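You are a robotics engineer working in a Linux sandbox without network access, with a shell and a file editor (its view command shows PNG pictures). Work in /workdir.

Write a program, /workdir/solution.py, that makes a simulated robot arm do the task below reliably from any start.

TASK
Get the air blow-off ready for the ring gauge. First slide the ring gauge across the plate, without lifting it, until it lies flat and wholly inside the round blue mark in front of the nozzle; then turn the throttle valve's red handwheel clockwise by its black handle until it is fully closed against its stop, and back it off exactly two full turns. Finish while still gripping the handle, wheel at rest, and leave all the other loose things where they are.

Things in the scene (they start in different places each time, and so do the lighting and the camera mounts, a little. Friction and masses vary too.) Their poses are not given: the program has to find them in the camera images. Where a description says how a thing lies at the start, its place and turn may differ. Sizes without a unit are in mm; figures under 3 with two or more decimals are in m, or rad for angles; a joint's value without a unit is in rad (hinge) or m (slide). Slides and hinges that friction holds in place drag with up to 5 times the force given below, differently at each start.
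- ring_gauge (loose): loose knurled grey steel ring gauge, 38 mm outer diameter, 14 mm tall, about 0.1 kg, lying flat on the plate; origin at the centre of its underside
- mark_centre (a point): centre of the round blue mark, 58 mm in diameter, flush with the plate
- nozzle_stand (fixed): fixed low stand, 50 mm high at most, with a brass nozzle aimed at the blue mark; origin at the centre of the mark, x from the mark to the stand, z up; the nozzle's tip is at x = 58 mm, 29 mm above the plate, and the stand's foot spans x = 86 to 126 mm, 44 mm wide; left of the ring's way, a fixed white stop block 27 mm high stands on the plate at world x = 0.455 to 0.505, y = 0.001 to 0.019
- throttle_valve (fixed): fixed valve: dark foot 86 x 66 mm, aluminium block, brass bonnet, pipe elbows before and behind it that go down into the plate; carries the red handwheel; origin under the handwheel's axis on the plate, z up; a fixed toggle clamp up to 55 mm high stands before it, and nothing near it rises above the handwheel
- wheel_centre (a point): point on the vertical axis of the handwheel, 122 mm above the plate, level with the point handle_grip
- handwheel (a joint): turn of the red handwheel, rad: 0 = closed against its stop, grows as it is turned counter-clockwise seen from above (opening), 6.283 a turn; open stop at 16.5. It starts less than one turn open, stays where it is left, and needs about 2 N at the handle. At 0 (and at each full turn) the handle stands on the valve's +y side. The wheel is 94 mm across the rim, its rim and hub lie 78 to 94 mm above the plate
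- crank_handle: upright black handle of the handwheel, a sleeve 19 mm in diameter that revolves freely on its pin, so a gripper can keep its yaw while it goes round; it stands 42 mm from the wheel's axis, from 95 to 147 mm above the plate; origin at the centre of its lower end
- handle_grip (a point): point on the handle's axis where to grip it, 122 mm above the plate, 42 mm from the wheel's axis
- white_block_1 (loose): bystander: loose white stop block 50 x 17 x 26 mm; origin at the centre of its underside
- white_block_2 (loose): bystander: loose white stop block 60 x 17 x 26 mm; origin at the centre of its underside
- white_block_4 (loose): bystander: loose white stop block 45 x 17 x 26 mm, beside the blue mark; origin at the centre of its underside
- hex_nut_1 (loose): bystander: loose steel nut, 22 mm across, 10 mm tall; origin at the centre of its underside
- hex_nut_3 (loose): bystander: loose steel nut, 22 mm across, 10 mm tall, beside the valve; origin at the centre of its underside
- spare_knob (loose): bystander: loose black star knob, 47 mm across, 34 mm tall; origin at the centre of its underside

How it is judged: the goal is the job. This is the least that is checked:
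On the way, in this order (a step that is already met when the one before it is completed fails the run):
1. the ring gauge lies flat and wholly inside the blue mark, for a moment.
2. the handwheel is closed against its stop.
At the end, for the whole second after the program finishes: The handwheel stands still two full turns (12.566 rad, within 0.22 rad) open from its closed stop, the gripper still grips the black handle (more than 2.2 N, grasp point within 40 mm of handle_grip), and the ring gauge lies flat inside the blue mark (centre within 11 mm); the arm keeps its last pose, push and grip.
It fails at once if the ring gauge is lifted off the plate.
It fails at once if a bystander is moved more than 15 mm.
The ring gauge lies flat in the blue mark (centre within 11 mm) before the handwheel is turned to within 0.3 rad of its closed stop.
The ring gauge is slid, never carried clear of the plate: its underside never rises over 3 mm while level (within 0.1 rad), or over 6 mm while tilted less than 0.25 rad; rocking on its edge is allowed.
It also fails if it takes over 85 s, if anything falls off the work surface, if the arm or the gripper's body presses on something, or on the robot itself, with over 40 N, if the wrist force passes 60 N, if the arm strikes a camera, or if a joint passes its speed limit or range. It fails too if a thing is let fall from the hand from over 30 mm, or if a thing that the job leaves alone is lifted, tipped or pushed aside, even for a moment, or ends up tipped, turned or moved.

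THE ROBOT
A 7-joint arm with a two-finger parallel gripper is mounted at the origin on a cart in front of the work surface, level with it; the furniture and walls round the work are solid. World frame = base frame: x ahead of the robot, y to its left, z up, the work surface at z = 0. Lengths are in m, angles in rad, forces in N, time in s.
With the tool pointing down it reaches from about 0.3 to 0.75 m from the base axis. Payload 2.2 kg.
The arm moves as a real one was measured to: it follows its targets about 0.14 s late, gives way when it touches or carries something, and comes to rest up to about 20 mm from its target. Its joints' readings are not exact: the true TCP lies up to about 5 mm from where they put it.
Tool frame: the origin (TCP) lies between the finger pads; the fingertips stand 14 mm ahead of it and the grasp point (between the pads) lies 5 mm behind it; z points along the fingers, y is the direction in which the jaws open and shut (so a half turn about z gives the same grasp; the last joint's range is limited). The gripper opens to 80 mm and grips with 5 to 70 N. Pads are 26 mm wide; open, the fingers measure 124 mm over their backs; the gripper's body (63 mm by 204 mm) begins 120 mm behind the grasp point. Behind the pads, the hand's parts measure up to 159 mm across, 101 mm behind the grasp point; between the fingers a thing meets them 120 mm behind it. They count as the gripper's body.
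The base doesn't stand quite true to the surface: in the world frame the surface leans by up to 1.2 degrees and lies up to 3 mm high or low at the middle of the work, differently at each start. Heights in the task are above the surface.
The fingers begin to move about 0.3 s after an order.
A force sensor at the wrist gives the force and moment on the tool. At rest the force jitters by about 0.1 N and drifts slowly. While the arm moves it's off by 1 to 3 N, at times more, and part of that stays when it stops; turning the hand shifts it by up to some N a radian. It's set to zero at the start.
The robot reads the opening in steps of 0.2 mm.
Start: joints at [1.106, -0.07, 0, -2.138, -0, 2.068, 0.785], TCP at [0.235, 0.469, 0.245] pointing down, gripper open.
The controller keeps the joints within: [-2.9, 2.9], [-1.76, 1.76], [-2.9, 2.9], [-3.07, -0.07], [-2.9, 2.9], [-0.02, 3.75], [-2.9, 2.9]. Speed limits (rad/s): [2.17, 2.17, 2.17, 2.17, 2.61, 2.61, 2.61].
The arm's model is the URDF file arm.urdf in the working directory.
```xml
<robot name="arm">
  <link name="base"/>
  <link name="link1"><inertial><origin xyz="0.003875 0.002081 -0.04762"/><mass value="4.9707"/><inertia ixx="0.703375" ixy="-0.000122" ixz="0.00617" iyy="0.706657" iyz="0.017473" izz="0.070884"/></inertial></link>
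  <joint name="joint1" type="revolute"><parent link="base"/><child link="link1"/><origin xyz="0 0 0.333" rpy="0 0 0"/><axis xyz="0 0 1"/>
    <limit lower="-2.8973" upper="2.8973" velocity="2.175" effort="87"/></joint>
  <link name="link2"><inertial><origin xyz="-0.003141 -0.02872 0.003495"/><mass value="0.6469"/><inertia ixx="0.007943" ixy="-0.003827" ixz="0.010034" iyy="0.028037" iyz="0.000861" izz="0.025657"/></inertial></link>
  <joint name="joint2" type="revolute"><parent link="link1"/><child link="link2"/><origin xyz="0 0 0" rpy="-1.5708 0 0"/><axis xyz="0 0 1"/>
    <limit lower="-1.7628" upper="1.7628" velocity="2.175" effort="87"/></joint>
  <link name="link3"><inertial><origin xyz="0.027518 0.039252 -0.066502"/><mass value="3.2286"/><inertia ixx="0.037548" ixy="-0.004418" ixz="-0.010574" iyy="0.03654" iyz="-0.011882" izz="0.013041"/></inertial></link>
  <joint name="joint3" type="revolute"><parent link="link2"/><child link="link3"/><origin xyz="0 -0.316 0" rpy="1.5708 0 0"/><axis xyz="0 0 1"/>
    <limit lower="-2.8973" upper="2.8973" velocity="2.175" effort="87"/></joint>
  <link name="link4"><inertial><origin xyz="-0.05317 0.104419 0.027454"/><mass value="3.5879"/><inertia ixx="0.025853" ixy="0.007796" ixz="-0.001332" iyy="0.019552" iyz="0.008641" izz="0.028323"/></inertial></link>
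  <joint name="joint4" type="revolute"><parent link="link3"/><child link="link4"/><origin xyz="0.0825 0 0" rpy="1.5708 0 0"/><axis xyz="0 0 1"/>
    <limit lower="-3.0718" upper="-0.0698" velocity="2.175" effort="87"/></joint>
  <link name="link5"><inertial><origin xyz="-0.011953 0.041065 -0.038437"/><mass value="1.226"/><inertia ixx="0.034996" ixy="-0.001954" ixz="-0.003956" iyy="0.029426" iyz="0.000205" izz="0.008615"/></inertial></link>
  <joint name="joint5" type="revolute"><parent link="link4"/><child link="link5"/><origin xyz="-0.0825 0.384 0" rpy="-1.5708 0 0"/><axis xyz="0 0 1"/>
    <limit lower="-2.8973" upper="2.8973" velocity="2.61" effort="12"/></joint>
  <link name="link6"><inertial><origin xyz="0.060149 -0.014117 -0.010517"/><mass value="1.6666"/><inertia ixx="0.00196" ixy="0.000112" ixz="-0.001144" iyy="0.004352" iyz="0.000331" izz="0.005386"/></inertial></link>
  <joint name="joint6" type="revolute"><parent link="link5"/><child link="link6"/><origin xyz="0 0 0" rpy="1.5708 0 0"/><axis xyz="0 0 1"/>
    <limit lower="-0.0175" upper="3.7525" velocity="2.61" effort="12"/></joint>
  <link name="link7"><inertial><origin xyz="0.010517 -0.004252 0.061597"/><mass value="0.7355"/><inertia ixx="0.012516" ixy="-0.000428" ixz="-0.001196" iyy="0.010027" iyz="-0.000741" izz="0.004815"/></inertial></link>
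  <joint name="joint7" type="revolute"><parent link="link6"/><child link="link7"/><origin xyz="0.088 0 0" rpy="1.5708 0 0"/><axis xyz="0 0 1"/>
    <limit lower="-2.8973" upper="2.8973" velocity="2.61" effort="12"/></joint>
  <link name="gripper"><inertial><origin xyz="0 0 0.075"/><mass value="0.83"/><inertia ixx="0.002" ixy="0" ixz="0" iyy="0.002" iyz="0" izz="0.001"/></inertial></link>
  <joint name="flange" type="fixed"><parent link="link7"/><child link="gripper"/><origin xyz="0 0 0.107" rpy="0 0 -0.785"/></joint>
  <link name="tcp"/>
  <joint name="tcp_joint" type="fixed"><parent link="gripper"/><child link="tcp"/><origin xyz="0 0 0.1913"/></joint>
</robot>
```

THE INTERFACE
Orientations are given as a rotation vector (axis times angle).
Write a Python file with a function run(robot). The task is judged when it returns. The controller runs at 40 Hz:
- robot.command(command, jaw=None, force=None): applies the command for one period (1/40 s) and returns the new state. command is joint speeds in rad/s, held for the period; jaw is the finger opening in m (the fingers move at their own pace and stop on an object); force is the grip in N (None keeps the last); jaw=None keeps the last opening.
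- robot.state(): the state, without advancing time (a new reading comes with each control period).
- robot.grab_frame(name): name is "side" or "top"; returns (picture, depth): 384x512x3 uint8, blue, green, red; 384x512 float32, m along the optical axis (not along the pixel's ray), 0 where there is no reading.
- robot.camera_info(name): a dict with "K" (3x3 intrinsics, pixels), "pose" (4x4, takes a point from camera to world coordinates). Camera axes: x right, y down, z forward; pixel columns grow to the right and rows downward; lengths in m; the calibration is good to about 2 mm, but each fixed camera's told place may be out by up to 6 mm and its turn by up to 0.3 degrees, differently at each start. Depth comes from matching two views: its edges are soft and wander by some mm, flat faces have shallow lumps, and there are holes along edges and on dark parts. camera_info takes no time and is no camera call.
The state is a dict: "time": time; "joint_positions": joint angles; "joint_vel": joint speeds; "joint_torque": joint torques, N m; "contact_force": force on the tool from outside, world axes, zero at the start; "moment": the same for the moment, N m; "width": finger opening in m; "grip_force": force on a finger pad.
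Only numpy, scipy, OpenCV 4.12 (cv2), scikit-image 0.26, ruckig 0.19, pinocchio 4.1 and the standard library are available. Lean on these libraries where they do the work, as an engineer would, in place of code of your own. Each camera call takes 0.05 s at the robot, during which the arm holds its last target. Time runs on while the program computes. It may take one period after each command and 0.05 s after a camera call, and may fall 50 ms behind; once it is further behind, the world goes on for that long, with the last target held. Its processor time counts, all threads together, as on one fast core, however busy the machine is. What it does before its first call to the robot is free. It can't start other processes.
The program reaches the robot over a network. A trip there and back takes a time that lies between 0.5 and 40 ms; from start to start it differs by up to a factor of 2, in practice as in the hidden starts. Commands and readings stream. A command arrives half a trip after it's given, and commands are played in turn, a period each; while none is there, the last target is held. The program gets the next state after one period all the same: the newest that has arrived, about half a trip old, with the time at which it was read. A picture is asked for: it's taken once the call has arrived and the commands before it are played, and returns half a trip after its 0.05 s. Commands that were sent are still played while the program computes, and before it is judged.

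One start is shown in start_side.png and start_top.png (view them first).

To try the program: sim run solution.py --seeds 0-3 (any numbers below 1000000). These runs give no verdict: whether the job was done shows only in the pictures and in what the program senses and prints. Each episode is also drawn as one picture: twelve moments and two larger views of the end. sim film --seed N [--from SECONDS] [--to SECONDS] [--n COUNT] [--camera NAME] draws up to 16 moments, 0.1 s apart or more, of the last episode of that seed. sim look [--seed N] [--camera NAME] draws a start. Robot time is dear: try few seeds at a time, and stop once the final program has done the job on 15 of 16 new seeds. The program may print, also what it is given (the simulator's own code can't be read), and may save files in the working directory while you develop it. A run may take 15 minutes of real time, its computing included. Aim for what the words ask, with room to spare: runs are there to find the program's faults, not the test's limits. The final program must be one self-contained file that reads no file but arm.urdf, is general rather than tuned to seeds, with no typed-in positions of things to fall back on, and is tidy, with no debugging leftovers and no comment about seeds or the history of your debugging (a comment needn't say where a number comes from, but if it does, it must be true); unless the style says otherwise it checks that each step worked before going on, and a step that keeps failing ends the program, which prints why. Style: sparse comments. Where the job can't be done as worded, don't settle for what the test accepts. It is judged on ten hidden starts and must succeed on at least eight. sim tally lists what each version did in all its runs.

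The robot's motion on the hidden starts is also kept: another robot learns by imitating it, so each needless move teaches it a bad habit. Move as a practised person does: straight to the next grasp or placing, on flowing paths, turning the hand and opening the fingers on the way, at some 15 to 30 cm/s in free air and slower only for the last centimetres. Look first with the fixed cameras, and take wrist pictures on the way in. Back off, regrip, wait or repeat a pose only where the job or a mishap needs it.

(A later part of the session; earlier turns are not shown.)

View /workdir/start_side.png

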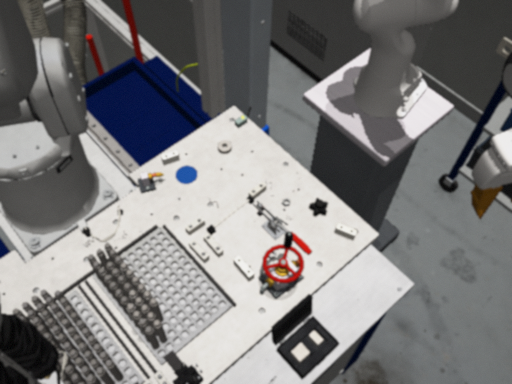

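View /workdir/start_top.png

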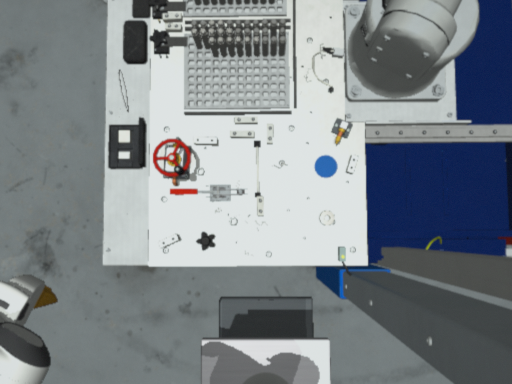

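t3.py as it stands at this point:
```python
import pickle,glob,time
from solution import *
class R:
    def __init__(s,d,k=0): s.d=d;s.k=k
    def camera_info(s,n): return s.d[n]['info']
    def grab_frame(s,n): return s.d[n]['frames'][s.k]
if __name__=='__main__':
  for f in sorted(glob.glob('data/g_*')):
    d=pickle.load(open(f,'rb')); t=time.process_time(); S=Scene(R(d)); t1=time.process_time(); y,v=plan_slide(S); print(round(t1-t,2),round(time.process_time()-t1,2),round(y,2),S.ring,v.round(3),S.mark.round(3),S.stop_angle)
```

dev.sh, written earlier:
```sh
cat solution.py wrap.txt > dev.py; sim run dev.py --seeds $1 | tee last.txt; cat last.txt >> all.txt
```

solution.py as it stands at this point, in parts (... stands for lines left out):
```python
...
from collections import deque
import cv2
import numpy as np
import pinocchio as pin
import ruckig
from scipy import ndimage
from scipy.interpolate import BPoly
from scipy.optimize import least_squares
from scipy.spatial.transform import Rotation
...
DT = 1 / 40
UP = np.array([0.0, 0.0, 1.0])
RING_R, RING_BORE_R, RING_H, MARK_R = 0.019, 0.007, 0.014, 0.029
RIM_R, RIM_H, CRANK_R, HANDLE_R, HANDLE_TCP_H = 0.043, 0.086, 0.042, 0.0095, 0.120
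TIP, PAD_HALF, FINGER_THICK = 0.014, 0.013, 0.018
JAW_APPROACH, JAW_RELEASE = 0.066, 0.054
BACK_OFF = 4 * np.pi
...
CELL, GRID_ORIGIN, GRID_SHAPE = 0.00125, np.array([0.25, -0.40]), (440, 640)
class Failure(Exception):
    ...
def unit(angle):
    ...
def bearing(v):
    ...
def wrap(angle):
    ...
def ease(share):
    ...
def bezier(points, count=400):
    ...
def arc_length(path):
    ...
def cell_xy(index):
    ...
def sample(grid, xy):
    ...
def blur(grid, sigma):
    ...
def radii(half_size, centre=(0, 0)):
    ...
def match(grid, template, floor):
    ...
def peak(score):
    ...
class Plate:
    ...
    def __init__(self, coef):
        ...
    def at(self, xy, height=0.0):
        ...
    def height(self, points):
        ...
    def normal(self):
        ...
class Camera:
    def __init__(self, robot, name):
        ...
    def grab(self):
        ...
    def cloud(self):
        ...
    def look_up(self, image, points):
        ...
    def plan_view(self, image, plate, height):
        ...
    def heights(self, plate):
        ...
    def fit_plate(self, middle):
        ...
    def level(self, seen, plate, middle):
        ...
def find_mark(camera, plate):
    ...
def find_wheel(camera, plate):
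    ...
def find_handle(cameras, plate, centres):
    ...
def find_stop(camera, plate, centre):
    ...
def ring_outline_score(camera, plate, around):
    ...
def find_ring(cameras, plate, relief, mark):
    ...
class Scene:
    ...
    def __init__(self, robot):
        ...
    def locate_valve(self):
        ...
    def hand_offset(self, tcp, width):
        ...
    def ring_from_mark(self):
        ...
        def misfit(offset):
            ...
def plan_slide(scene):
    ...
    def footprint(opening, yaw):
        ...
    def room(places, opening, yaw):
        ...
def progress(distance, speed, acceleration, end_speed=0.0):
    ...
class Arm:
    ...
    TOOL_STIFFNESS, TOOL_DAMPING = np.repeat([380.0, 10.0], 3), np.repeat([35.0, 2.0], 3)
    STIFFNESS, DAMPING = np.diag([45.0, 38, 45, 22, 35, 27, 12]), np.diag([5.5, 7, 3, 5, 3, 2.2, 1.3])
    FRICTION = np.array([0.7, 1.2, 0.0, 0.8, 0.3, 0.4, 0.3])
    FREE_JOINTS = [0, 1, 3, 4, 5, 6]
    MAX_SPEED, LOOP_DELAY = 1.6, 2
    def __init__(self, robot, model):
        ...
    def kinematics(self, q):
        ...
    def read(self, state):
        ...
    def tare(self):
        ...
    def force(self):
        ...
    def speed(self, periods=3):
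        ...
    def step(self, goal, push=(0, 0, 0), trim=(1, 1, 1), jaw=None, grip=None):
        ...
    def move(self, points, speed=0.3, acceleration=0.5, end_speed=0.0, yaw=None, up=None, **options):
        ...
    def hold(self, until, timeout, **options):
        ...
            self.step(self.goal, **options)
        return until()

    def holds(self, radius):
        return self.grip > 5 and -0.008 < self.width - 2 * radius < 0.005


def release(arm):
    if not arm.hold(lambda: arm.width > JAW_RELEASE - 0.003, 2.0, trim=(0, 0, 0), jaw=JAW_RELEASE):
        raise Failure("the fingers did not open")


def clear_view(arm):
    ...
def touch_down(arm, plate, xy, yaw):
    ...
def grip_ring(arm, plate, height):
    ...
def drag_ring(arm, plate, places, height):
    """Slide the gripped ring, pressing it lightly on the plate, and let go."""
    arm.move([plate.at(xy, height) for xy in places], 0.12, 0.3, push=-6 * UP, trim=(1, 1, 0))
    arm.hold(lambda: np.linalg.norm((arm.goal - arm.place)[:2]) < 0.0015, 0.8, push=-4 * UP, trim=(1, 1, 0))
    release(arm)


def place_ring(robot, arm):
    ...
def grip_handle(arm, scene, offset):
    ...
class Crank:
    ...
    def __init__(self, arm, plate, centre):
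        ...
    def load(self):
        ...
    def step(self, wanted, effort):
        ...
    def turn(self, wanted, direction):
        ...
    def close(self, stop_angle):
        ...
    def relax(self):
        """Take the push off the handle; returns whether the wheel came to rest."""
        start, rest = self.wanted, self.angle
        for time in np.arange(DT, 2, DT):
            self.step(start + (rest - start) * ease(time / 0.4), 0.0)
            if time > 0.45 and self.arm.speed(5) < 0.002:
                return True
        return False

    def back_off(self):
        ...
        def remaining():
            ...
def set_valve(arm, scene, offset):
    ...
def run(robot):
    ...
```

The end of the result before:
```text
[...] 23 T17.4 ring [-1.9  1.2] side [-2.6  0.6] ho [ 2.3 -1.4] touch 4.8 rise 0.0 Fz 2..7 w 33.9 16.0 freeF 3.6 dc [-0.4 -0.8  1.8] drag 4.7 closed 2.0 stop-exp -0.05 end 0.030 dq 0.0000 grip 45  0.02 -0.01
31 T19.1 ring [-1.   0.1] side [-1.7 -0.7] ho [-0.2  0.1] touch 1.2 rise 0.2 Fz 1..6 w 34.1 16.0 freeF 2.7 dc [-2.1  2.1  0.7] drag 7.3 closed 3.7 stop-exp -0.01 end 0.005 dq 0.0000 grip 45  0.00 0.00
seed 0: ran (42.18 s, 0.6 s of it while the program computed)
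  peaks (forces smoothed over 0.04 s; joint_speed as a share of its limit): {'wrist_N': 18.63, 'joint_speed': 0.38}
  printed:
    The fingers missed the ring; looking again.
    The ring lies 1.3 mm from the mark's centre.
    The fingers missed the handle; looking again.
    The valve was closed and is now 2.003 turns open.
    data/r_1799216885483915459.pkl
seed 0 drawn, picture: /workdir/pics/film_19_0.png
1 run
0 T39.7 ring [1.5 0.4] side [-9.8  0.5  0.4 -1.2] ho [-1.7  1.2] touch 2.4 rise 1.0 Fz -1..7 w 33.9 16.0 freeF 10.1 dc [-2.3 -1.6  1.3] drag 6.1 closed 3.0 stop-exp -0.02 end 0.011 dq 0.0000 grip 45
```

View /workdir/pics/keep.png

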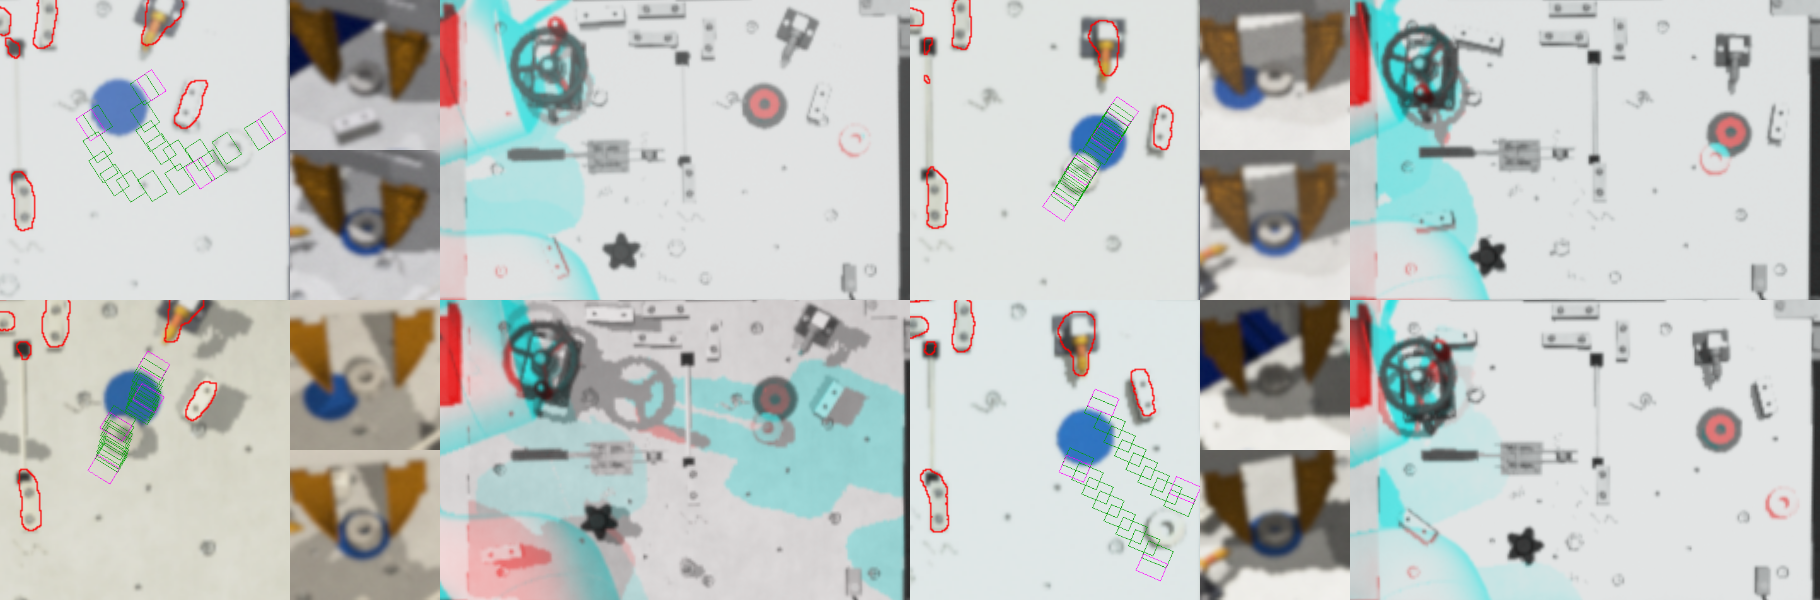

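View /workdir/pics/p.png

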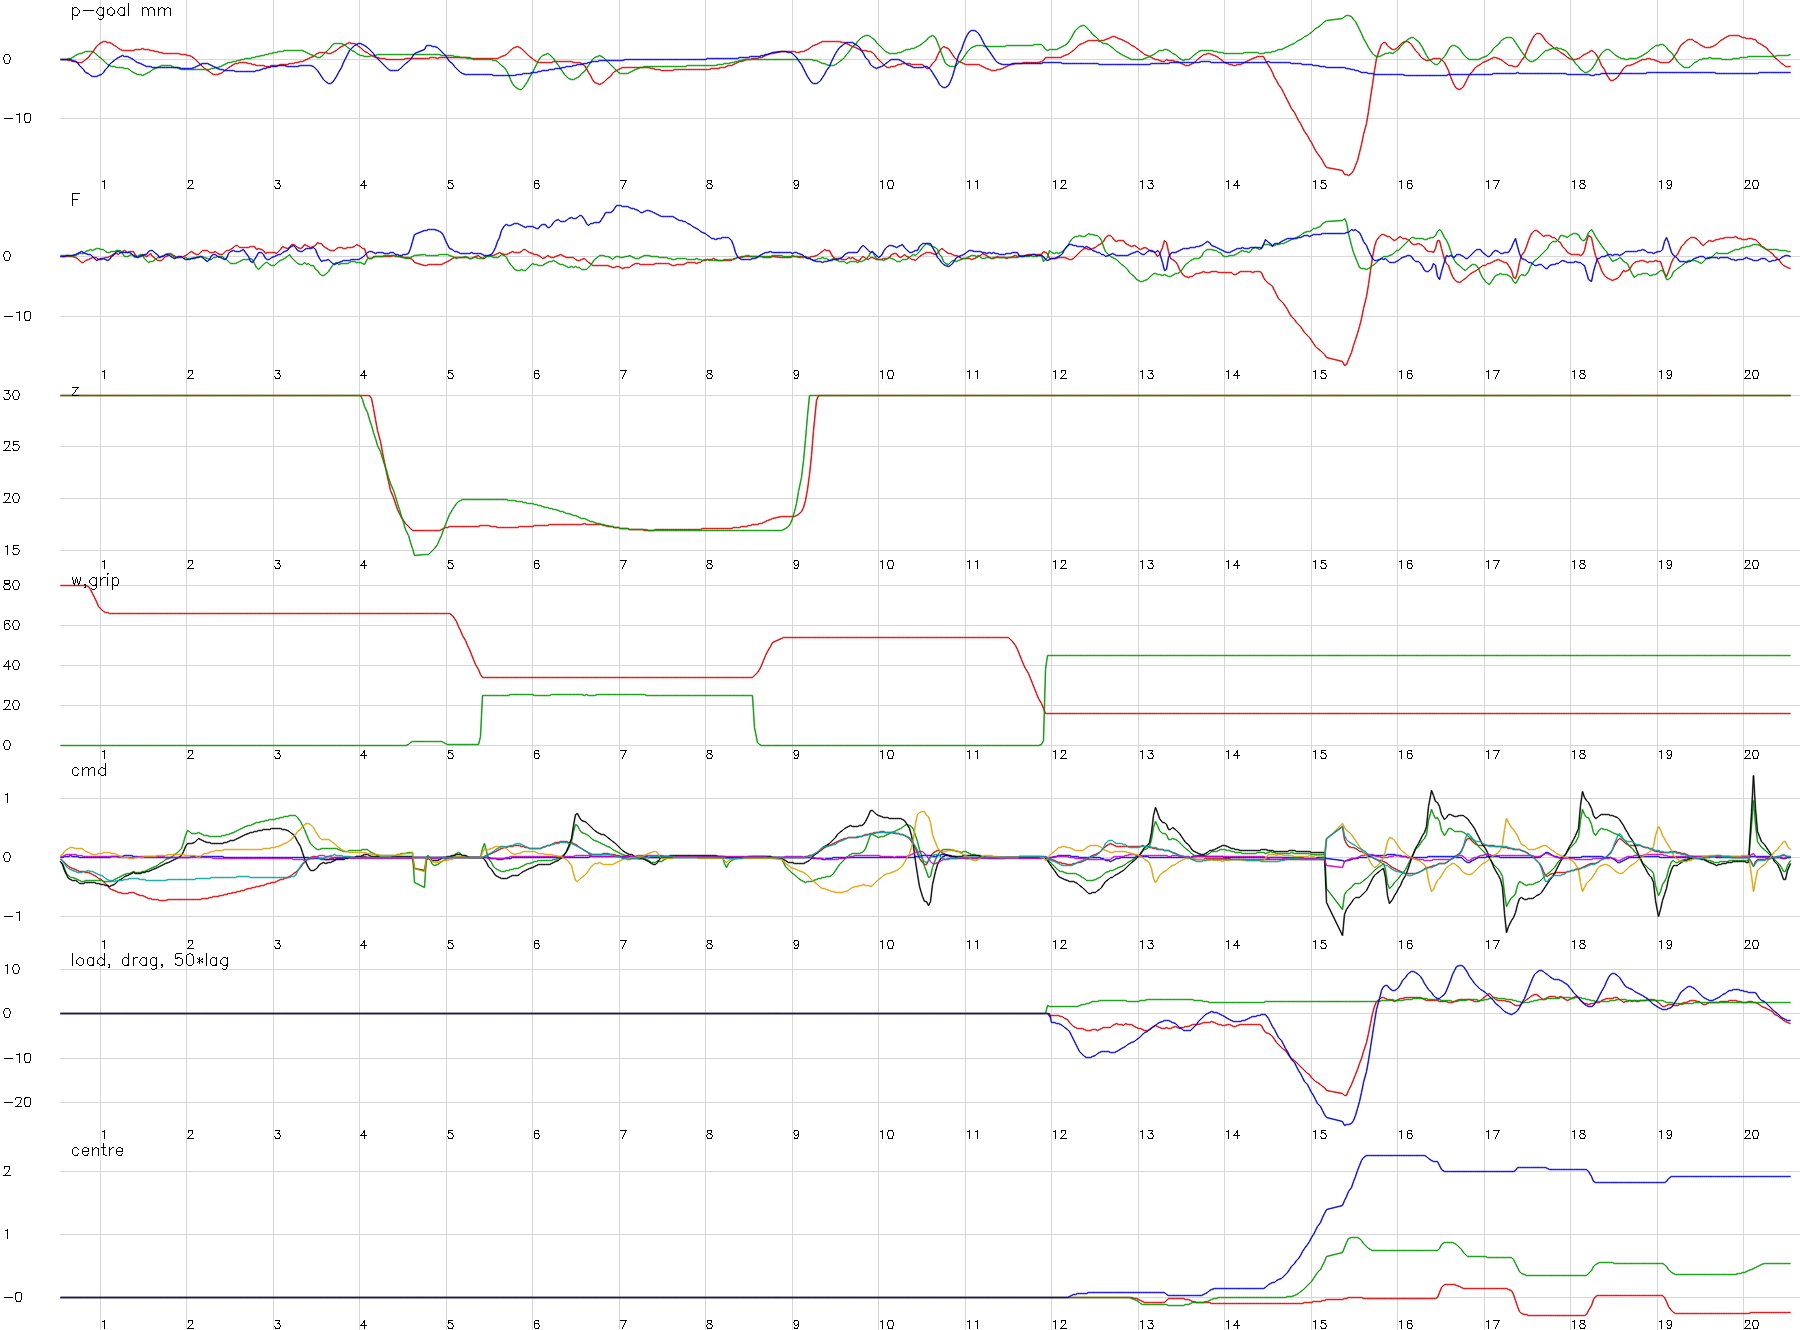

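```bash
cd /workdir; python3 - <<'E'
s=open('solution.py').read()
def rep(a,b):
    global s
    assert s.count(a)==1,a
    s=s.replace(a,b)
rep("def release(arm):","def release(arm, press=0.0):")
rep("2.0, trim=(0, 0, 0), jaw=JAW_RELEASE)","2.0, push=-press * UP, trim=(0, 0, 0), jaw=JAW_RELEASE)")
rep("< 0.0015, 0.8, push=-4 * UP, trim=(1, 1, 0))\n    release(arm)","< 0.0025, 0.6, push=-6 * UP, trim=(1, 1, 0))\n    release(arm, press=4)")
rep("0.12, 0.3, push=-6 * UP","0.14, 0.3, push=-7 * UP")
rep("start, rest = self.wanted, self.angle\n","start, lead = self.wanted, self.wanted - self.angle\n")
rep("start + (rest - start) * ease","start - 0.6 * lead * ease")
rep("Take the push off the handle;","Take most of the push off the handle;")
open('solution.py','w').write(s)
E
sh dev.sh 11,20,44,45; python3 chk.py; cat > t5.py <<'E'
from t3 import *
import solution as so
_p=so.peak
def pk(s):
    c,v=_p(s); s2=s.copy(); i=((c-GRID_ORIGIN)/CELL).astype(int); s2[max(i[0]-20,0):i[0]+20,max(i[1]-20,0):i[1]+20]=0
    print('%.2f/%.2f'%(v,s2.max()),end=' '); return c,v
so.peak=pk
for f in sorted(glob.glob('data/r_*')): Scene(R(pickle.load(open(f,'rb')))); print()
E
python3 t5.py; cat solution.py
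```

View /workdir/pics/c0.png

```text
seed 11: ran (21.22 s, 0.36 s of it while the program computed)
  peaks (forces smoothed over 0.04 s; joint_speed as a share of its limit): {'wrist_N': 19.06, 'joint_speed': 0.36}
  printed:
    The ring lies 1.7 mm from the mark's centre.
    The valve was closed and is now 2.002 turns open.
    data/r_1799216947778287614.pkl
seed 20: ran (21.37 s, 0.37 s of it while the program computed)
  peaks (forces smoothed over 0.04 s; joint_speed as a share of its limit): {'wrist_N': 19.72, 'joint_speed': 0.38}
  printed:
    The ring lies 5.2 mm from the mark's centre.
    The valve was closed and is now 2.004 turns open.
    data/r_1799216944199108637.pkl
seed 44: ran (21.46 s, 0.37 s of it while the program computed)
  peaks (forces smoothed over 0.04 s; joint_speed as a share of its limit): {'wrist_N': 20.36, 'joint_speed': 0.33}
  printed:
    The ring lies 1.3 mm from the mark's centre.
    The valve was closed and is now 2.002 turns open.
    data/r_1799216946959405059.pkl
seed 45: ran (21.07 s, 0.34 s of it while the program computed)
  peaks (forces smoothed over 0.04 s; joint_speed as a share of its limit): {'wrist_N': 19.89, 'joint_speed': 0.34}
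  printed:
    The ring lies 0.6 mm from the mark's centre.
    The valve was closed and is now 2.005 turns open.
    data/r_1799216943457991929.pkl
seed 11 drawn, picture: /workdir/pics/film_23_11.png
seed 20 drawn, picture: /workdir/pics/film_23_20.png
seed 44 drawn, picture: /workdir/pics/film_23_44.png
seed 45 drawn, picture: /workdir/pics/film_23_45.png
4 run
11 T18.7 ring [-1.7  1.4] side [-1.7  0.2] ho [ 0.2 -0.1] touch -0.2 rise 0.2 Fz 3..10 w 34.1 16.0 freeF 2.8 dc [ 0.1 -0.4  1.2] drag 7.5 closed 3.5 stop-exp -0.02 end 0.038 dq 0.0000 grip 45  0.00 0.10
20 T18.9 ring [-4.8 -3.8] side [-4.  -3.4] ho [ 3.5 -2.3] touch 1.0 rise 0.0 Fz 2..7 w 34.1 16.0 freeF 3.0 dc [ 0.7 -0.9  1.5] drag 5.1 closed 3.9 stop-exp -0.06 end 0.049 dq 0.0000 grip 45  0.02 0.00
44 T19.0 ring [0.2 0.4] side [-0.9 -0.9] ho [ 3. -2.] touch 1.0 rise 0.0 Fz 2..7 w 33.9 16.0 freeF 2.7 dc [-2.2 -0.2  1.6] drag 7.4 closed 4.5 stop-exp -0.04 end 0.011 dq 0.0000 grip 45  0.00 0.01
45 T18.6 ring [0.5 0.4] side [ 0.1 -0.6] ho [ 1.6 -1.2] touch -1.0 rise 0.0 Fz 4..11 w 33.9 16.0 freeF 3.0 dc [-2.1 -0.2  2.3] drag 5.2 closed 2.6 stop-exp -0.04 end 0.025 dq 0.0013 grip 45  0.02 0.02
0.97/0.73 0.75/0.30 0.72/0.30 0.75/0.29 0.97/0.73 0.96/0.53 0.77/0.56 
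0.96/0.63 0.67/0.30 0.68/0.30 0.65/0.26 0.96/0.63 0.95/0.47 0.67/0.49 
0.90/0.71 0.71/0.30 0.70/0.30 0.71/0.29 0.90/0.71 0.89/0.48 0.80/0.55 
0.98/0.69 0.69/0.31 0.67/0.31 0.66/0.32 0.98/0.69 0.95/0.53 0.84/0.53 
0.97/0.72 0.67/0.30 0.69/0.30 0.68/0.30 0.97/0.72 0.94/0.53 0.85/0.52 
0.91/0.74 0.73/0.30 0.75/0.30 0.73/0.30 0.91/0.74 0.90/0.53 0.66/0.48 
0.98/0.68 0.72/0.31 0.69/0.31 0.71/0.30 0.98/0.68 0.94/0.54 0.87/0.54 
0.90/0.70 0.71/0.31 0.72/0.31 0.73/0.29 0.90/0.70 0.90/0.46 0.83/0.57 
0.97/0.59 0.70/0.30 0.70/0.29 0.67/0.30 0.97/0.59 0.94/0.54 0.87/0.51 
0.97/0.73 0.75/0.30 0.72/0.30 0.75/0.29 0.97/0.73 0.96/0.53 0.77/0.56 
0.97/0.72 0.72/0.30 0.68/0.30 0.74/0.30 0.97/0.72 0.94/0.54 0.71/0.47 
0.97/0.65 0.70/0.31 0.69/0.31 0.68/0.30 0.96/0.65 0.94/0.53 0.72/0.49 
0.97/0.71 0.67/0.30 0.69/0.30 0.59/0.24 0.97/0.71 0.96/0.45 0.77/0.49 
0.97/0.72 0.71/0.31 0.73/0.31 0.72/0.29 0.97/0.72 0.96/0.46 0.69/0.44 
"""Slide the ring gauge into the blue mark, close the throttle valve and back it off two turns."""
from collections import deque

import cv2
import numpy as np
import pinocchio as pin
import ruckig
from scipy import ndimage
from scipy.interpolate import BPoly
from scipy.optimize import least_squares
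from scipy.spatial.transform import Rotation

cv2.setNumThreads(1)

DT = 1 / 40
UP = np.array([0.0, 0.0, 1.0])
RING_R, RING_BORE_R, RING_H, MARK_R = 0.019, 0.007, 0.014, 0.029
RIM_R, RIM_H, CRANK_R, HANDLE_R, HANDLE_TCP_H = 0.043, 0.086, 0.042, 0.0095, 0.120
TIP, PAD_HALF, FINGER_THICK = 0.014, 0.013, 0.018
JAW_APPROACH, JAW_RELEASE = 0.066, 0.054
BACK_OFF = 4 * np.pi

# Plan-view grid over the arm's reach: rows run along x, columns along y.
CELL, GRID_ORIGIN, GRID_SHAPE = 0.00125, np.array([0.25, -0.40]), (440, 640)


class Failure(Exception):
    pass


def unit(angle):
    return np.stack([np.cos(angle), np.sin(angle)], -1)


def bearing(v):
    return np.arctan2(v[1], v[0])


def wrap(angle):
    return (angle + np.pi) % (2 * np.pi) - np.pi


def ease(share):
    return np.sin(min(share, 1) * np.pi / 2) ** 2


def bezier(points, count=400):
    return BPoly(np.array(points)[:, None], [0, 1])(np.linspace(0, 1, count))


def arc_length(path):
    return np.append(0, np.cumsum(np.linalg.norm(np.diff(path, axis=0), axis=1)))


# ---------------------------------------------------------------- seeing

def cell_xy(index):
    return GRID_ORIGIN + CELL * np.asarray(index)


def sample(grid, xy):
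    index = np.moveaxis((xy - GRID_ORIGIN) / CELL, -1, 0)
    return ndimage.map_coordinates(grid, index, order=1, mode="nearest")


def blur(grid, sigma):
    return cv2.GaussianBlur(grid.astype(np.float32), (0, 0), sigma / CELL)


def radii(half_size, centre=(0, 0)):
    n = round(half_size / CELL)
    x, y = CELL * np.mgrid[-n:n + 1, -n:n + 1]
    return np.hypot(x - centre[0], y - centre[1])


def match(grid, template, floor):
    """Normalised correlation; patches with less contrast than `floor` score low."""
    template = (template - template.mean()) / (template.std() * template.size)
    variance = cv2.blur(grid * grid, template.shape) - cv2.blur(grid, template.shape) ** 2
    return cv2.filter2D(grid, -1, template) / np.sqrt(variance.clip(0) + floor ** 2)


def peak(score):
    index = np.unravel_index(np.argmax(score), score.shape)
    return cell_xy(index), score[index]


class Plate:
    """The plate's surface, z = a x + b y + c."""

    def __init__(self, coef):
        self.coef = np.array(coef)

    def at(self, xy, height=0.0):
        xy = np.asarray(xy)
        foot = np.concatenate([xy, (xy @ self.coef[:2] + self.coef[2])[..., None]], -1)
        return foot + np.multiply.outer(height, self.normal)

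    def height(self, points):
        return points[..., 2] - points[..., :2] @ self.coef[:2] - self.coef[2]

    @property
    def normal(self):
        n = np.append(-self.coef[:2], 1.0)
        return n / np.linalg.norm(n)


class Camera:
    def __init__(self, robot, name):
        info = robot.camera_info(name)
        self.robot, self.name = robot, name
        self.K, self.pose = np.array(info["K"]), np.array(info["pose"])
        self.grab()

    def grab(self):
        picture, self.depth = self.robot.grab_frame(self.name)
        self.picture = picture.astype(np.float32)
        b, g, r = cv2.split(self.picture)
        self.blue = ((b - r) / (b + r + 20)).clip(0)
        self.red = ((r - g - 2 * abs(g - b)) / (r + g + 20)).clip(0)
        self.orange = (np.minimum(r - b, 3 * (g - b)) / (r + b + 20)).clip(0)

    def cloud(self):
        v, u = np.indices(self.depth.shape)
        rays = np.dstack([u, v, np.ones_like(u)]) @ (self.pose[:3, :3] @ np.linalg.inv(self.K)).T
        return rays * self.depth[..., None] + self.pose[:3, 3]

    def look_up(self, image, points):
        p = (points - self.pose[:3, 3]) @ self.pose[:3, :3] @ self.K.T
        return ndimage.map_coordinates(image, [p[..., 1] / p[..., 2], p[..., 0] / p[..., 2]], order=1)

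    def plan_view(self, image, plate, height):
        """The image resampled onto the grid, true for things at `height` above the plate."""
        o, row, col = plate.at(cell_xy([(0, 0), (1, 0), (0, 1)]), height)
        warp = self.K @ self.pose[:3, :3].T @ np.c_[col - o, row - o, o - self.pose[:3, 3]]
        return cv2.warpPerspective(image, warp, GRID_SHAPE[::-1], borderMode=cv2.BORDER_REPLICATE,
                                   flags=cv2.INTER_LINEAR | cv2.WARP_INVERSE_MAP)

    def heights(self, plate):
        valid = (self.depth > 0).astype(np.float32)
        height = plate.height(self.cloud()).clip(-0.03).astype(np.float32)
        return cv2.GaussianBlur(height * valid, (0, 0), 0.8) / cv2.GaussianBlur(valid, (0, 0), 0.8).clip(1e-4)

    def fit_plate(self, middle):
        points = self.cloud()[self.depth > 0]
        points = points[(abs(points[:, 2]) < 0.03) & (np.linalg.norm(points[:, :2] - middle, axis=1) < 0.28)]
        design = np.c_[points[:, :2], np.ones(len(points))]
        residual = points[:, 2] - np.median(points[:, 2])
        for band in (0.012, 0.008, 0.006, 0.006, 0.006, 0.006):
            keep = abs(residual) < band
            coef = np.linalg.lstsq(design[keep], points[keep, 2], rcond=None)[0]
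            residual = points[:, 2] - design @ coef
        return Plate(coef)

    def level(self, seen, plate, middle):
        """Correct the pose so that the surface this camera sees coincides with `plate`."""
        turn = Rotation.from_rotvec(np.cross(seen.normal, plate.normal)).as_matrix()
        self.pose[:3, 3] = turn @ (self.pose[:3, 3] - seen.at(middle)) + plate.at(middle)
        self.pose[:3, :3] = turn @ self.pose[:3, :3]


def find_mark(camera, plate):
    blue = camera.plan_view(camera.blue, plate, 0.0)
    centre, score = peak(match(blue, blur(radii(0.04) < MARK_R, 0.002), 0.03))
    if score < 0.75:
        raise Failure(f"the {camera.name} camera does not show the blue mark")
    rays, steps = unit(np.linspace(0, 2 * np.pi, 72, endpoint=False)), np.arange(0, 0.04, 0.0002)
    profile = sample(blue, centre + rays[:, None] * steps[:, None])
    inside = profile > np.median(profile[:, steps < MARK_R]) / 2
    edge = centre + rays * inside.sum(1)[:, None] * steps[1]
    fit = least_squares(lambda c: np.linalg.norm(edge - c[:2], axis=1) - c[2], [*centre, MARK_R],
                        loss="cauchy", f_scale=0.0007)
    return fit.x[:2]


def find_wheel(camera, plate):
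    red = camera.plan_view(camera.red, plate, RIM_H)
    centre, score = peak(match(red, blur(abs(radii(0.055) - RIM_R) < 0.004, 0.002), 0.03))
    if score < 0.5:
        raise Failure(f"the {camera.name} camera does not show the handwheel")
    return centre


def find_handle(cameras, plate, centres):
    """Bearing of the handle from the wheel's axis: a dark, tall column at the end of a spoke."""
    angles = np.radians(np.arange(360))
    column_score, spoke_score = np.zeros(360), np.zeros(360)
    for camera, centre in zip(cameras, centres):
        column = plate.at(centre + CRANK_R * unit(angles)[:, None], np.linspace(0.1, 0.14, 9))
        dark = 1 - (camera.look_up(camera.picture.max(2), column) / 140).clip(0, 1)
        tall = ((camera.look_up(camera.heights(plate), column) - RIM_H) / 0.03).clip(0, 1)
        column_score += ndimage.gaussian_filter1d((dark + tall).mean(1), 7, mode="wrap") / 4
        spokes = plate.at(centre + unit(angles)[:, None] * np.linspace(0.016, 0.032, 9)[:, None], RIM_H)
        spoke_score += np.tile(camera.look_up(camera.red, spokes).mean(1).reshape(3, 120).sum(0), 3)
    if column_score.max() < 0.3:
        raise Failure("the cameras do not show the handwheel's handle")
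    near = abs(wrap(angles - angles[column_score.argmax()])) < 0.3
    return angles[np.argmax(ndimage.gaussian_filter1d(spoke_score, 4, mode="wrap") * near)]


def find_stop(camera, plate, centre):
    """Rough bearing of the closed handle, a quarter turn from the copper elbow; None if unseen."""
    angles = np.radians(np.arange(360))
    elbow = plate.at(centre + unit(angles)[:, None] * np.linspace(0.05, 0.062, 7)[:, None], 0.028)
    score = ndimage.gaussian_filter1d(camera.look_up(camera.orange, elbow).mean(1), 3, mode="wrap")
    return angles[score.argmax()] - np.pi / 2 if score.max() > np.median(score) + 0.1 else None


def ring_outline_score(camera, plate, around):
    """Match the picture with the ring's edges and visible walls, which look darker than its top."""
    sight = camera.pose[:3, 3] - plate.at(around)
    top, foot = radii(0.032), radii(0.032, RING_H * sight[:2] / sight[2])
    walls = ((foot < RING_R) & (top > RING_R)) | ((top < RING_BORE_R) & (foot > RING_BORE_R))
    edges = (abs(top - RING_R) < 0.001) | (abs(top - RING_BORE_R) < 0.001)
    # The blue channel hides most of the mark's own edge.
    picture = camera.plan_view(camera.picture[..., 0], plate, RING_H)
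    dark = cv2.morphologyEx(picture, cv2.MORPH_BLACKHAT, (radii(0.011) <= 0.011).astype(np.uint8))
    return match(np.sqrt(dark + 2), blur(np.maximum(walls, 0.6 * edges), 0.002), 0.3)


def find_ring(cameras, plate, relief, mark):
    r = radii(0.03)
    disc = (r < RING_R - 0.003).astype(np.float32)
    height = cv2.filter2D(relief, -1, disc / disc.sum())
    scores = [ring_outline_score(camera, plate, mark) for camera in cameras]
    scores.append(match(relief, blur((r < RING_R) & (r > 0.005), 0.004), 0.002))
    centre, score = peak(np.mean(scores, 0) * (abs(height - 0.012) < 0.008))
    if score < 0.4:
        raise Failure("the cameras do not show the ring gauge")
    return centre


class Scene:
    """Where things are, from both cameras registered to each other on the plate and the mark."""

    def __init__(self, robot):
        self.top, self.side = cameras = [Camera(robot, name) for name in ("top", "side")]
        nominal = Plate(np.zeros(3))
        middle = (find_mark(self.top, nominal) + find_wheel(self.top, nominal)) / 2
        seen = [camera.fit_plate(middle) for camera in cameras]
        self.plate = plate = Plate(np.mean([s.coef for s in seen], 0))
        plate.coef[2] -= plate.at(middle)[2] / 2  # z = 0 is about as good a guess as the cameras'
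        for camera, own in zip(cameras, seen):
            camera.level(own, plate, middle)
        self.locate_valve()

        marks = [find_mark(camera, plate) for camera in cameras]
        self.mark = np.mean(marks, 0)
        for camera, own in zip(cameras, marks):
            camera.pose[:2, 3] += self.mark - own
        heights = [camera.heights(plate) for camera in cameras]
        relief = np.mean([c.plan_view(h, plate, RING_H) for c, h in zip(cameras, heights)], 0)
        self.ring = find_ring(cameras, plate, relief, self.mark)

        from_ring = np.linalg.norm(cell_xy(np.dstack(np.indices(GRID_SHAPE))) - self.ring, axis=2)
        blocked = (self.top.plan_view(heights[0], plate, 0.026) > 0.013) & (from_ring > RING_R + 0.006)
        self.clearance = CELL * (ndimage.distance_transform_edt(~blocked) - ndimage.distance_transform_edt(blocked))

    def locate_valve(self):
        cameras = self.top, self.side
        wheels = [find_wheel(camera, self.plate) for camera in cameras]
        self.wheel = np.mean(wheels, 0)
        self.handle_angle = find_handle(cameras, self.plate, wheels)
        self.stop_angle = find_stop(self.top, self.plate, wheels[0])

    def hand_offset(self, tcp, width):
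        """Seen minus reported place of the open fingers, across the side camera's line of sight."""
        self.side.grab()
        sight = bearing(self.side.pose[:3, 3] - tcp.translation)
        across, steps = np.append(unit(sight - np.pi / 2), 0), np.arange(-0.018, 0.018, 0.0002)
< truncated lines 318-358 >
...PAD_HALF)
                         for y in (0, FINGER_THICK / 2, FINGER_THICK) for side in (-1, 1)])
        return np.vstack([pads @ unit(yaw + np.array([0, np.pi / 2])), RING_R * unit(np.arange(12) * np.pi / 6)])

    def room(places, opening, yaw):
        return sample(scene.clearance, places[:, None] + footprint(opening, yaw)).min(1)

    way = scene.mark - scene.ring
    sideways = unit(bearing(way) + np.pi / 2)
    facing = bearing(scene.side.pose[:2, 3] - scene.ring)  # lets the side camera see between the fingers
    options = []
    for bend in np.linspace(-0.1, 0.1, 21):
        for along in (0.25, 0.5, 0.75):
            path = bezier([scene.ring, scene.ring + along * way + bend * sideways, scene.mark], 20)
            for turn in np.linspace(-0.45, 0.45, 7):
                yaw = facing + turn
                gaps = np.array([room(path, 2 * RING_R, yaw).min(), *room(path[:1], JAW_APPROACH, yaw),
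                                 *room(path[-1:], JAW_RELEASE, yaw)])
                cost = arc_length(path)[-1] + 0.05 * turn ** 2 + 500 * np.sum((0.02 - gaps).clip(0) ** 2)
                options.append((cost, gaps.min(), yaw, along, bend))
    _, gap, yaw, along, bend = min(options)
    if gap < 0:
        raise Failure("there is no clear way to slide the ring to the mark")
    return yaw, scene.ring + along * way + bend * sideways


# ---------------------------------------------------------------- moving

def progress(distance, speed, acceleration, end_speed=0.0):
    """Jerk-limited travel from rest, one value a control period."""
    order, trajectory = ruckig.InputParameter(1), ruckig.Trajectory(1)
    order.current_position, order.target_position, order.target_velocity = [0.0], [distance], [end_speed]
    order.max_velocity, order.max_acceleration, order.max_jerk = [speed], [acceleration], [4 * acceleration]
    ruckig.Ruckig(1).calculate(order, trajectory)
    times = np.linspace(0, trajectory.duration, int(trajectory.duration / DT) + 2)[1:]
    return [trajectory.at_time(t)[0][0] for t in times]


class Arm:
    """Tracks a tool-down pose, making up for the give, lag and friction of the arm's own servo."""

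    TOOL_STIFFNESS, TOOL_DAMPING = np.repeat([380.0, 10.0], 3), np.repeat([35.0, 2.0], 3)
    STIFFNESS, DAMPING = np.diag([45.0, 38, 45, 22, 35, 27, 12]), np.diag([5.5, 7, 3, 5, 3, 2.2, 1.3])
    FRICTION = np.array([0.7, 1.2, 0.0, 0.8, 0.3, 0.4, 0.3])
    FREE_JOINTS = [0, 1, 3, 4, 5, 6]
    MAX_SPEED, LOOP_DELAY = 1.6, 2

    def __init__(self, robot, model):
        self.robot, self.model, self.data = robot, model, model.createData()
        self.frame = model.getFrameId("tcp")
        self.forces, self.places = deque(maxlen=10), deque(maxlen=10)
        self.bias = np.zeros(3)
        self.read(robot.state())
        self.sent = self.q.copy()
        self.wanted = deque([self.q] * (self.LOOP_DELAY + 1), maxlen=self.LOOP_DELAY + 1)
        self.velocity, self.acceleration, self.load, self.trim = np.zeros((4, 7))
        self.home = self.goal = self.place
        self.yaw, self.up = bearing(self.tcp.rotation[:, 0]), -self.tcp.rotation[:, 2]

    def kinematics(self, q):
        jacobian = pin.computeFrameJacobian(self.model, self.data, q, self.frame, pin.LOCAL_WORLD_ALIGNED)
        return pin.updateFramePlacement(self.model, self.data, self.frame).copy(), jacobian

    def read(self, state):
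        self.q, self.width, self.grip = np.array(state["joint_positions"]), state["width"], state["grip_force"]
        self.tcp = self.kinematics(self.q)[0]
        self.place = self.tcp.translation.copy()
        self.places.append(self.place)
        self.forces.append(np.array(state["contact_force"]))

    def tare(self):
        self.bias = np.median(self.forces, 0)

    @property
    def force(self):
        return np.mean(list(self.forces)[-3:], 0) - self.bias

    def speed(self, periods=3):
        return np.linalg.norm(self.places[-1] - self.places[-1 - periods]) / (periods * DT)

    def step(self, goal, push=(0, 0, 0), trim=(1, 1, 1), jaw=None, grip=None):
        """One period towards `goal`, pushing with `push`; position errors are integrated along `trim`."""
        self.goal = np.array(goal)
        rotation = pin.exp3(np.cross(UP, self.up)) @ pin.rpy.rpyToMatrix(np.pi, 0.0, float(self.yaw))
        q = self.wanted[-1].copy()
        for _ in range(3):
            pose, jacobian = self.kinematics(q)
            twist = np.r_[goal - pose.translation, pin.log3(rotation @ pose.rotation.T)]
            q[self.FREE_JOINTS] += np.linalg.solve(jacobian[:, self.FREE_JOINTS], twist)
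        velocity = (q - self.wanted[-1]) / DT
        change = 0.7 * (velocity - self.velocity)
        self.velocity += change
        self.acceleration += 0.5 * ((change / DT).clip(-4, 4) - self.acceleration)

        error = self.wanted[0] - self.q
        self.wanted.append(q)
        twist = (jacobian @ error).clip(-0.01, 0.01) * np.r_[trim, 1, 1, 1]
        rate = 4 / (1 + (np.linalg.norm(jacobian[:3] @ velocity) / 0.1) ** 2)
        self.trim[self.FREE_JOINTS] += rate * DT * np.linalg.solve(jacobian[:, self.FREE_JOINTS], twist)
        self.trim = self.trim.clip(-0.08, 0.08)

        stiffness = jacobian.T * self.TOOL_STIFFNESS @ jacobian + self.STIFFNESS
        damping = jacobian.T * self.TOOL_DAMPING @ jacobian + self.DAMPING
        inertia = pin.crba(self.model, self.data, q) + 0.04 * damping
        self.load += 0.4 * (self.FRICTION * np.tanh(velocity / 0.03) + jacobian[:3].T @ push - self.load)
        torque = damping @ self.velocity + inertia @ self.acceleration + self.load
        command = (q + np.linalg.solve(stiffness, torque) + 0.8 * error + self.trim - self.sent) / DT
        command /= max(1, abs(command).max() / self.MAX_SPEED)
        self.sent += command * DT
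        self.read(self.robot.command(command, jaw=jaw, force=grip))
        if np.linalg.norm(self.force) > 45:
            raise Failure("the hand met an unexpectedly large force")

    def move(self, points, speed=0.3, acceleration=0.5, end_speed=0.0, yaw=None, up=None, **options):
        """Follow the Bezier curve from the present goal by `points`, turning the hand on the way."""
        path = bezier([self.goal, *points])
        length = arc_length(path)
        first = np.r_[self.yaw, self.up]
        last = np.r_[self.yaw if yaw is None else yaw, self.up if up is None else up]
        for s in progress(length[-1], speed, acceleration, end_speed):
            attitude = first + (last - first) * ease(s / length[-1] / 0.85)
            self.yaw, self.up = attitude[0], attitude[1:]
            self.step(np.array([np.interp(s, length, axis) for axis in path.T]), **options)

    def hold(self, until, timeout, **options):
        for _ in range(round(timeout / DT)):
            if until():
                return True
            self.step(self.goal, **options)
        return until()

    def holds(self, radius):
        return self.grip > 5 and -0.008 < self.width - 2 * radius < 0.005


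def release(arm, press=0.0):
    if not arm.hold(lambda: arm.width > JAW_RELEASE - 0.003, 2.0, push=-press * UP, trim=(0, 0, 0), jaw=JAW_RELEASE):
        raise Failure("the fingers did not open")


def clear_view(arm):
    release(arm)
    above = np.append(arm.goal[:2], arm.home[2])
    arm.move([(arm.goal + above) / 2, above, above, arm.home])
    arm.hold(lambda: arm.speed() < 0.01, 0.5)


# ---------------------------------------------------------------- the ring

def touch_down(arm, plate, xy, yaw):
    """Swing in over `xy` and lower the open fingers until they touch; returns the TCP's height."""
    creep = 0.025
    arm.move([plate.at(xy, h) for h in (0.21, 0.13, TIP + 0.012)], end_speed=creep, yaw=yaw,
             up=plate.normal, jaw=JAW_APPROACH)
    arm.tare()
    while not (arm.force[2] > 3.5 and arm.speed(2) < creep / 2):
        if plate.height(arm.goal) < TIP - 0.02:
            raise Failure("the fingers did not meet the plate")
        arm.step(arm.goal - creep * DT * UP)
    return plate.height(arm.place)


def grip_ring(arm, plate, height):
    """Close on the ring with the fingertips just clear of the plate."""
    arm.move([arm.goal + (height - plate.height(arm.goal)) * UP], 0.03, 0.3, jaw=0.0, grip=25)
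    arm.hold(lambda: arm.grip > 15, 1.5, trim=(1, 1, 0))
    return arm.holds(RING_R)


def drag_ring(arm, plate, places, height):
    """Slide the gripped ring, pressing it lightly on the plate, and let go."""
    arm.move([plate.at(xy, height) for xy in places], 0.14, 0.3, push=-7 * UP, trim=(1, 1, 0))
    arm.hold(lambda: np.linalg.norm((arm.goal - arm.place)[:2]) < 0.0025, 0.6, push=-6 * UP, trim=(1, 1, 0))
    release(arm, press=4)


def place_ring(robot, arm):
    """Returns the scene and the offset from a place seen in it to that place in the arm's readings."""
    for _ in range(3):
        scene = Scene(robot)
        plate = scene.plate
        yaw, via = plan_slide(scene)
        touch = touch_down(arm, plate, scene.ring, yaw)
        offset = -scene.hand_offset(arm.tcp, arm.width)
        if grip_ring(arm, plate, touch + 0.003):
            break
        print("The fingers missed the ring; looking again.")
        clear_view(arm)
    else:
        raise Failure("the ring gauge could not be gripped")

    # The jaws centre the ring between them, but not along their pads.
    pads = unit(yaw)
    places = [via + offset, scene.mark + offset + pads * (pads @ (arm.place[:2] - offset - scene.ring))]
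    for _ in range(4):
        drag_ring(arm, plate, places, plate.height(arm.place))
        miss = scene.ring_from_mark()
        if np.linalg.norm(miss) < 0.0055:
            print(f"The ring lies {1000 * np.linalg.norm(miss):.1f} mm from the mark's centre.")
            return scene, np.append(offset, touch - TIP)
        places = [arm.place[:2] - miss]
        if not grip_ring(arm, plate, touch + 0.003):
            raise Failure("the ring slipped from between the fingers")
    raise Failure("the ring could not be centred in the mark")


# ---------------------------------------------------------------- the valve

def grip_handle(arm, scene, offset):
    departure = [arm.goal + 0.09 * UP, arm.goal + 0.2 * UP]
    for _ in range(3):
        handle = scene.plate.at(scene.wheel + CRANK_R * unit(scene.handle_angle), HANDLE_TCP_H) + offset
        arm.move([*departure, handle + 0.13 * UP, handle + 0.09 * UP, handle])
        arm.hold(lambda: arm.width < JAW_RELEASE - 0.005, 1.0, jaw=0.0, grip=45)
        arm.tare()
        arm.hold(lambda: arm.grip > 30, 1.5, trim=(0, 0, 0))
        if arm.holds(HANDLE_R):
            return
        print("The fingers missed the handle; looking again.")
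        clear_view(arm)
        scene.top.grab()
        scene.side.grab()
        scene.locate_valve()
        departure = []
    raise Failure("the handle could not be gripped")


class Crank:
    """Leads the gripped handle round, shifting the circle so as to shed radial and vertical force."""

    def __init__(self, arm, plate, centre):
        self.arm, self.plate, self.centre = arm, plate, centre
        self.angle = self.wanted = bearing(arm.goal - centre)
        self.drag = 2.0

    @property
    def load(self):
        """Counter-clockwise force that the hand puts on the handle."""
        return -self.arm.force[:2] @ unit(self.angle + np.pi / 2)

    def step(self, wanted, effort):
        arm, self.wanted = self.arm, wanted
        radial = np.append(unit(self.angle), 0)
        for axis in (radial, UP):
            force = arm.force @ axis
            self.centre = self.centre + 0.0012 * DT * (force - np.clip(force, -1.5, 1.5)) * axis
        spoke = self.plate.at(CRANK_R * unit(wanted)) - self.plate.at(np.zeros(2))
        arm.step(self.centre + spoke, push=effort * np.append(unit(wanted + np.pi / 2), 0), trim=(0, 0, 0))
        self.angle += wrap(bearing(arm.place - self.centre) - self.angle)
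        if not arm.holds(HANDLE_R):
            raise Failure("the handle slipped from the fingers")

    def turn(self, wanted, direction):
        if self.arm.speed() > 0.015:
            self.drag += 0.1 * (np.clip(direction * self.load, 0, 11) - self.drag)
        self.step(wanted, direction * self.drag)

    def close(self, stop_angle):
        """Turn briskly to near where the stop is expected, then gently until it is felt."""
        start, creep, margin = self.wanted, 0.7, 0.3
        brisk = 0 if stop_angle is None else (start - stop_angle + margin) % (2 * np.pi) - 2 * margin
        travel = iter(progress(brisk, 2.8, 6.0, creep) if brisk > margin else [])
        while start - self.wanted < 2 * np.pi + 1:
            self.turn(start - next(travel, start - self.wanted + creep * DT), -1)
            firm = 17 if start - self.angle > brisk else 26
            if self.load < -firm and self.arm.speed(4) < 0.008:
                return
        raise Failure("the valve's closed stop was not felt within a turn")

    def relax(self):
        """Take most of the push off the handle; returns whether the wheel came to rest."""
        start, lead = self.wanted, self.wanted - self.angle
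        for time in np.arange(DT, 2, DT):
            self.step(start - 0.6 * lead * ease(time / 0.4), 0.0)
            if time > 0.45 and self.arm.speed(5) < 0.002:
                return True
        return False

    def back_off(self):
        """Turn BACK_OFF from the stop and come to rest; returns the turn measured."""
        stop_place, stop_angle, wind_up = self.arm.place, self.angle, self.wanted - self.angle
        creep, play = 0.5, 0.02  # the hand travels `play` further than the wheel as the load reverses

        def remaining():
            closed = stop_angle + wrap(bearing(stop_place - self.centre) - stop_angle)
            return closed + BACK_OFF + play - self.angle

        for period, s in enumerate(progress(BACK_OFF - 0.1, 3.6, 5.0, creep)):
            self.turn(stop_angle + s + wind_up * (1 - ease(period * DT / 0.5)), 1)
        for _ in range(3):
            direction = np.sign(remaining())
            for _ in range(round(1.5 / DT)):
                if direction * remaining() < 0.015:
                    break
                self.step(self.wanted + direction * creep * DT, direction * self.drag)
            if self.relax() and abs(remaining()) < 0.08:
                return BACK_OFF - remaining()
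        raise Failure(f"the handwheel would not settle: {remaining():.2f} rad remain")


def set_valve(arm, scene, offset):
    grip_handle(arm, scene, offset)
    crank = Crank(arm, scene.plate, scene.plate.at(scene.wheel, HANDLE_TCP_H) + offset)
    crank.close(scene.stop_angle)
    print(f"The valve was closed and is now {crank.back_off() / (2 * np.pi):.3f} turns open.")


def run(robot):
    arm = Arm(robot, pin.buildModelFromUrdf("arm.urdf"))
    try:
        scene, offset = place_ring(robot, arm)
        set_valve(arm, scene, offset)
    except Failure as reason:
        print(f"Stopped: {reason}.")
```

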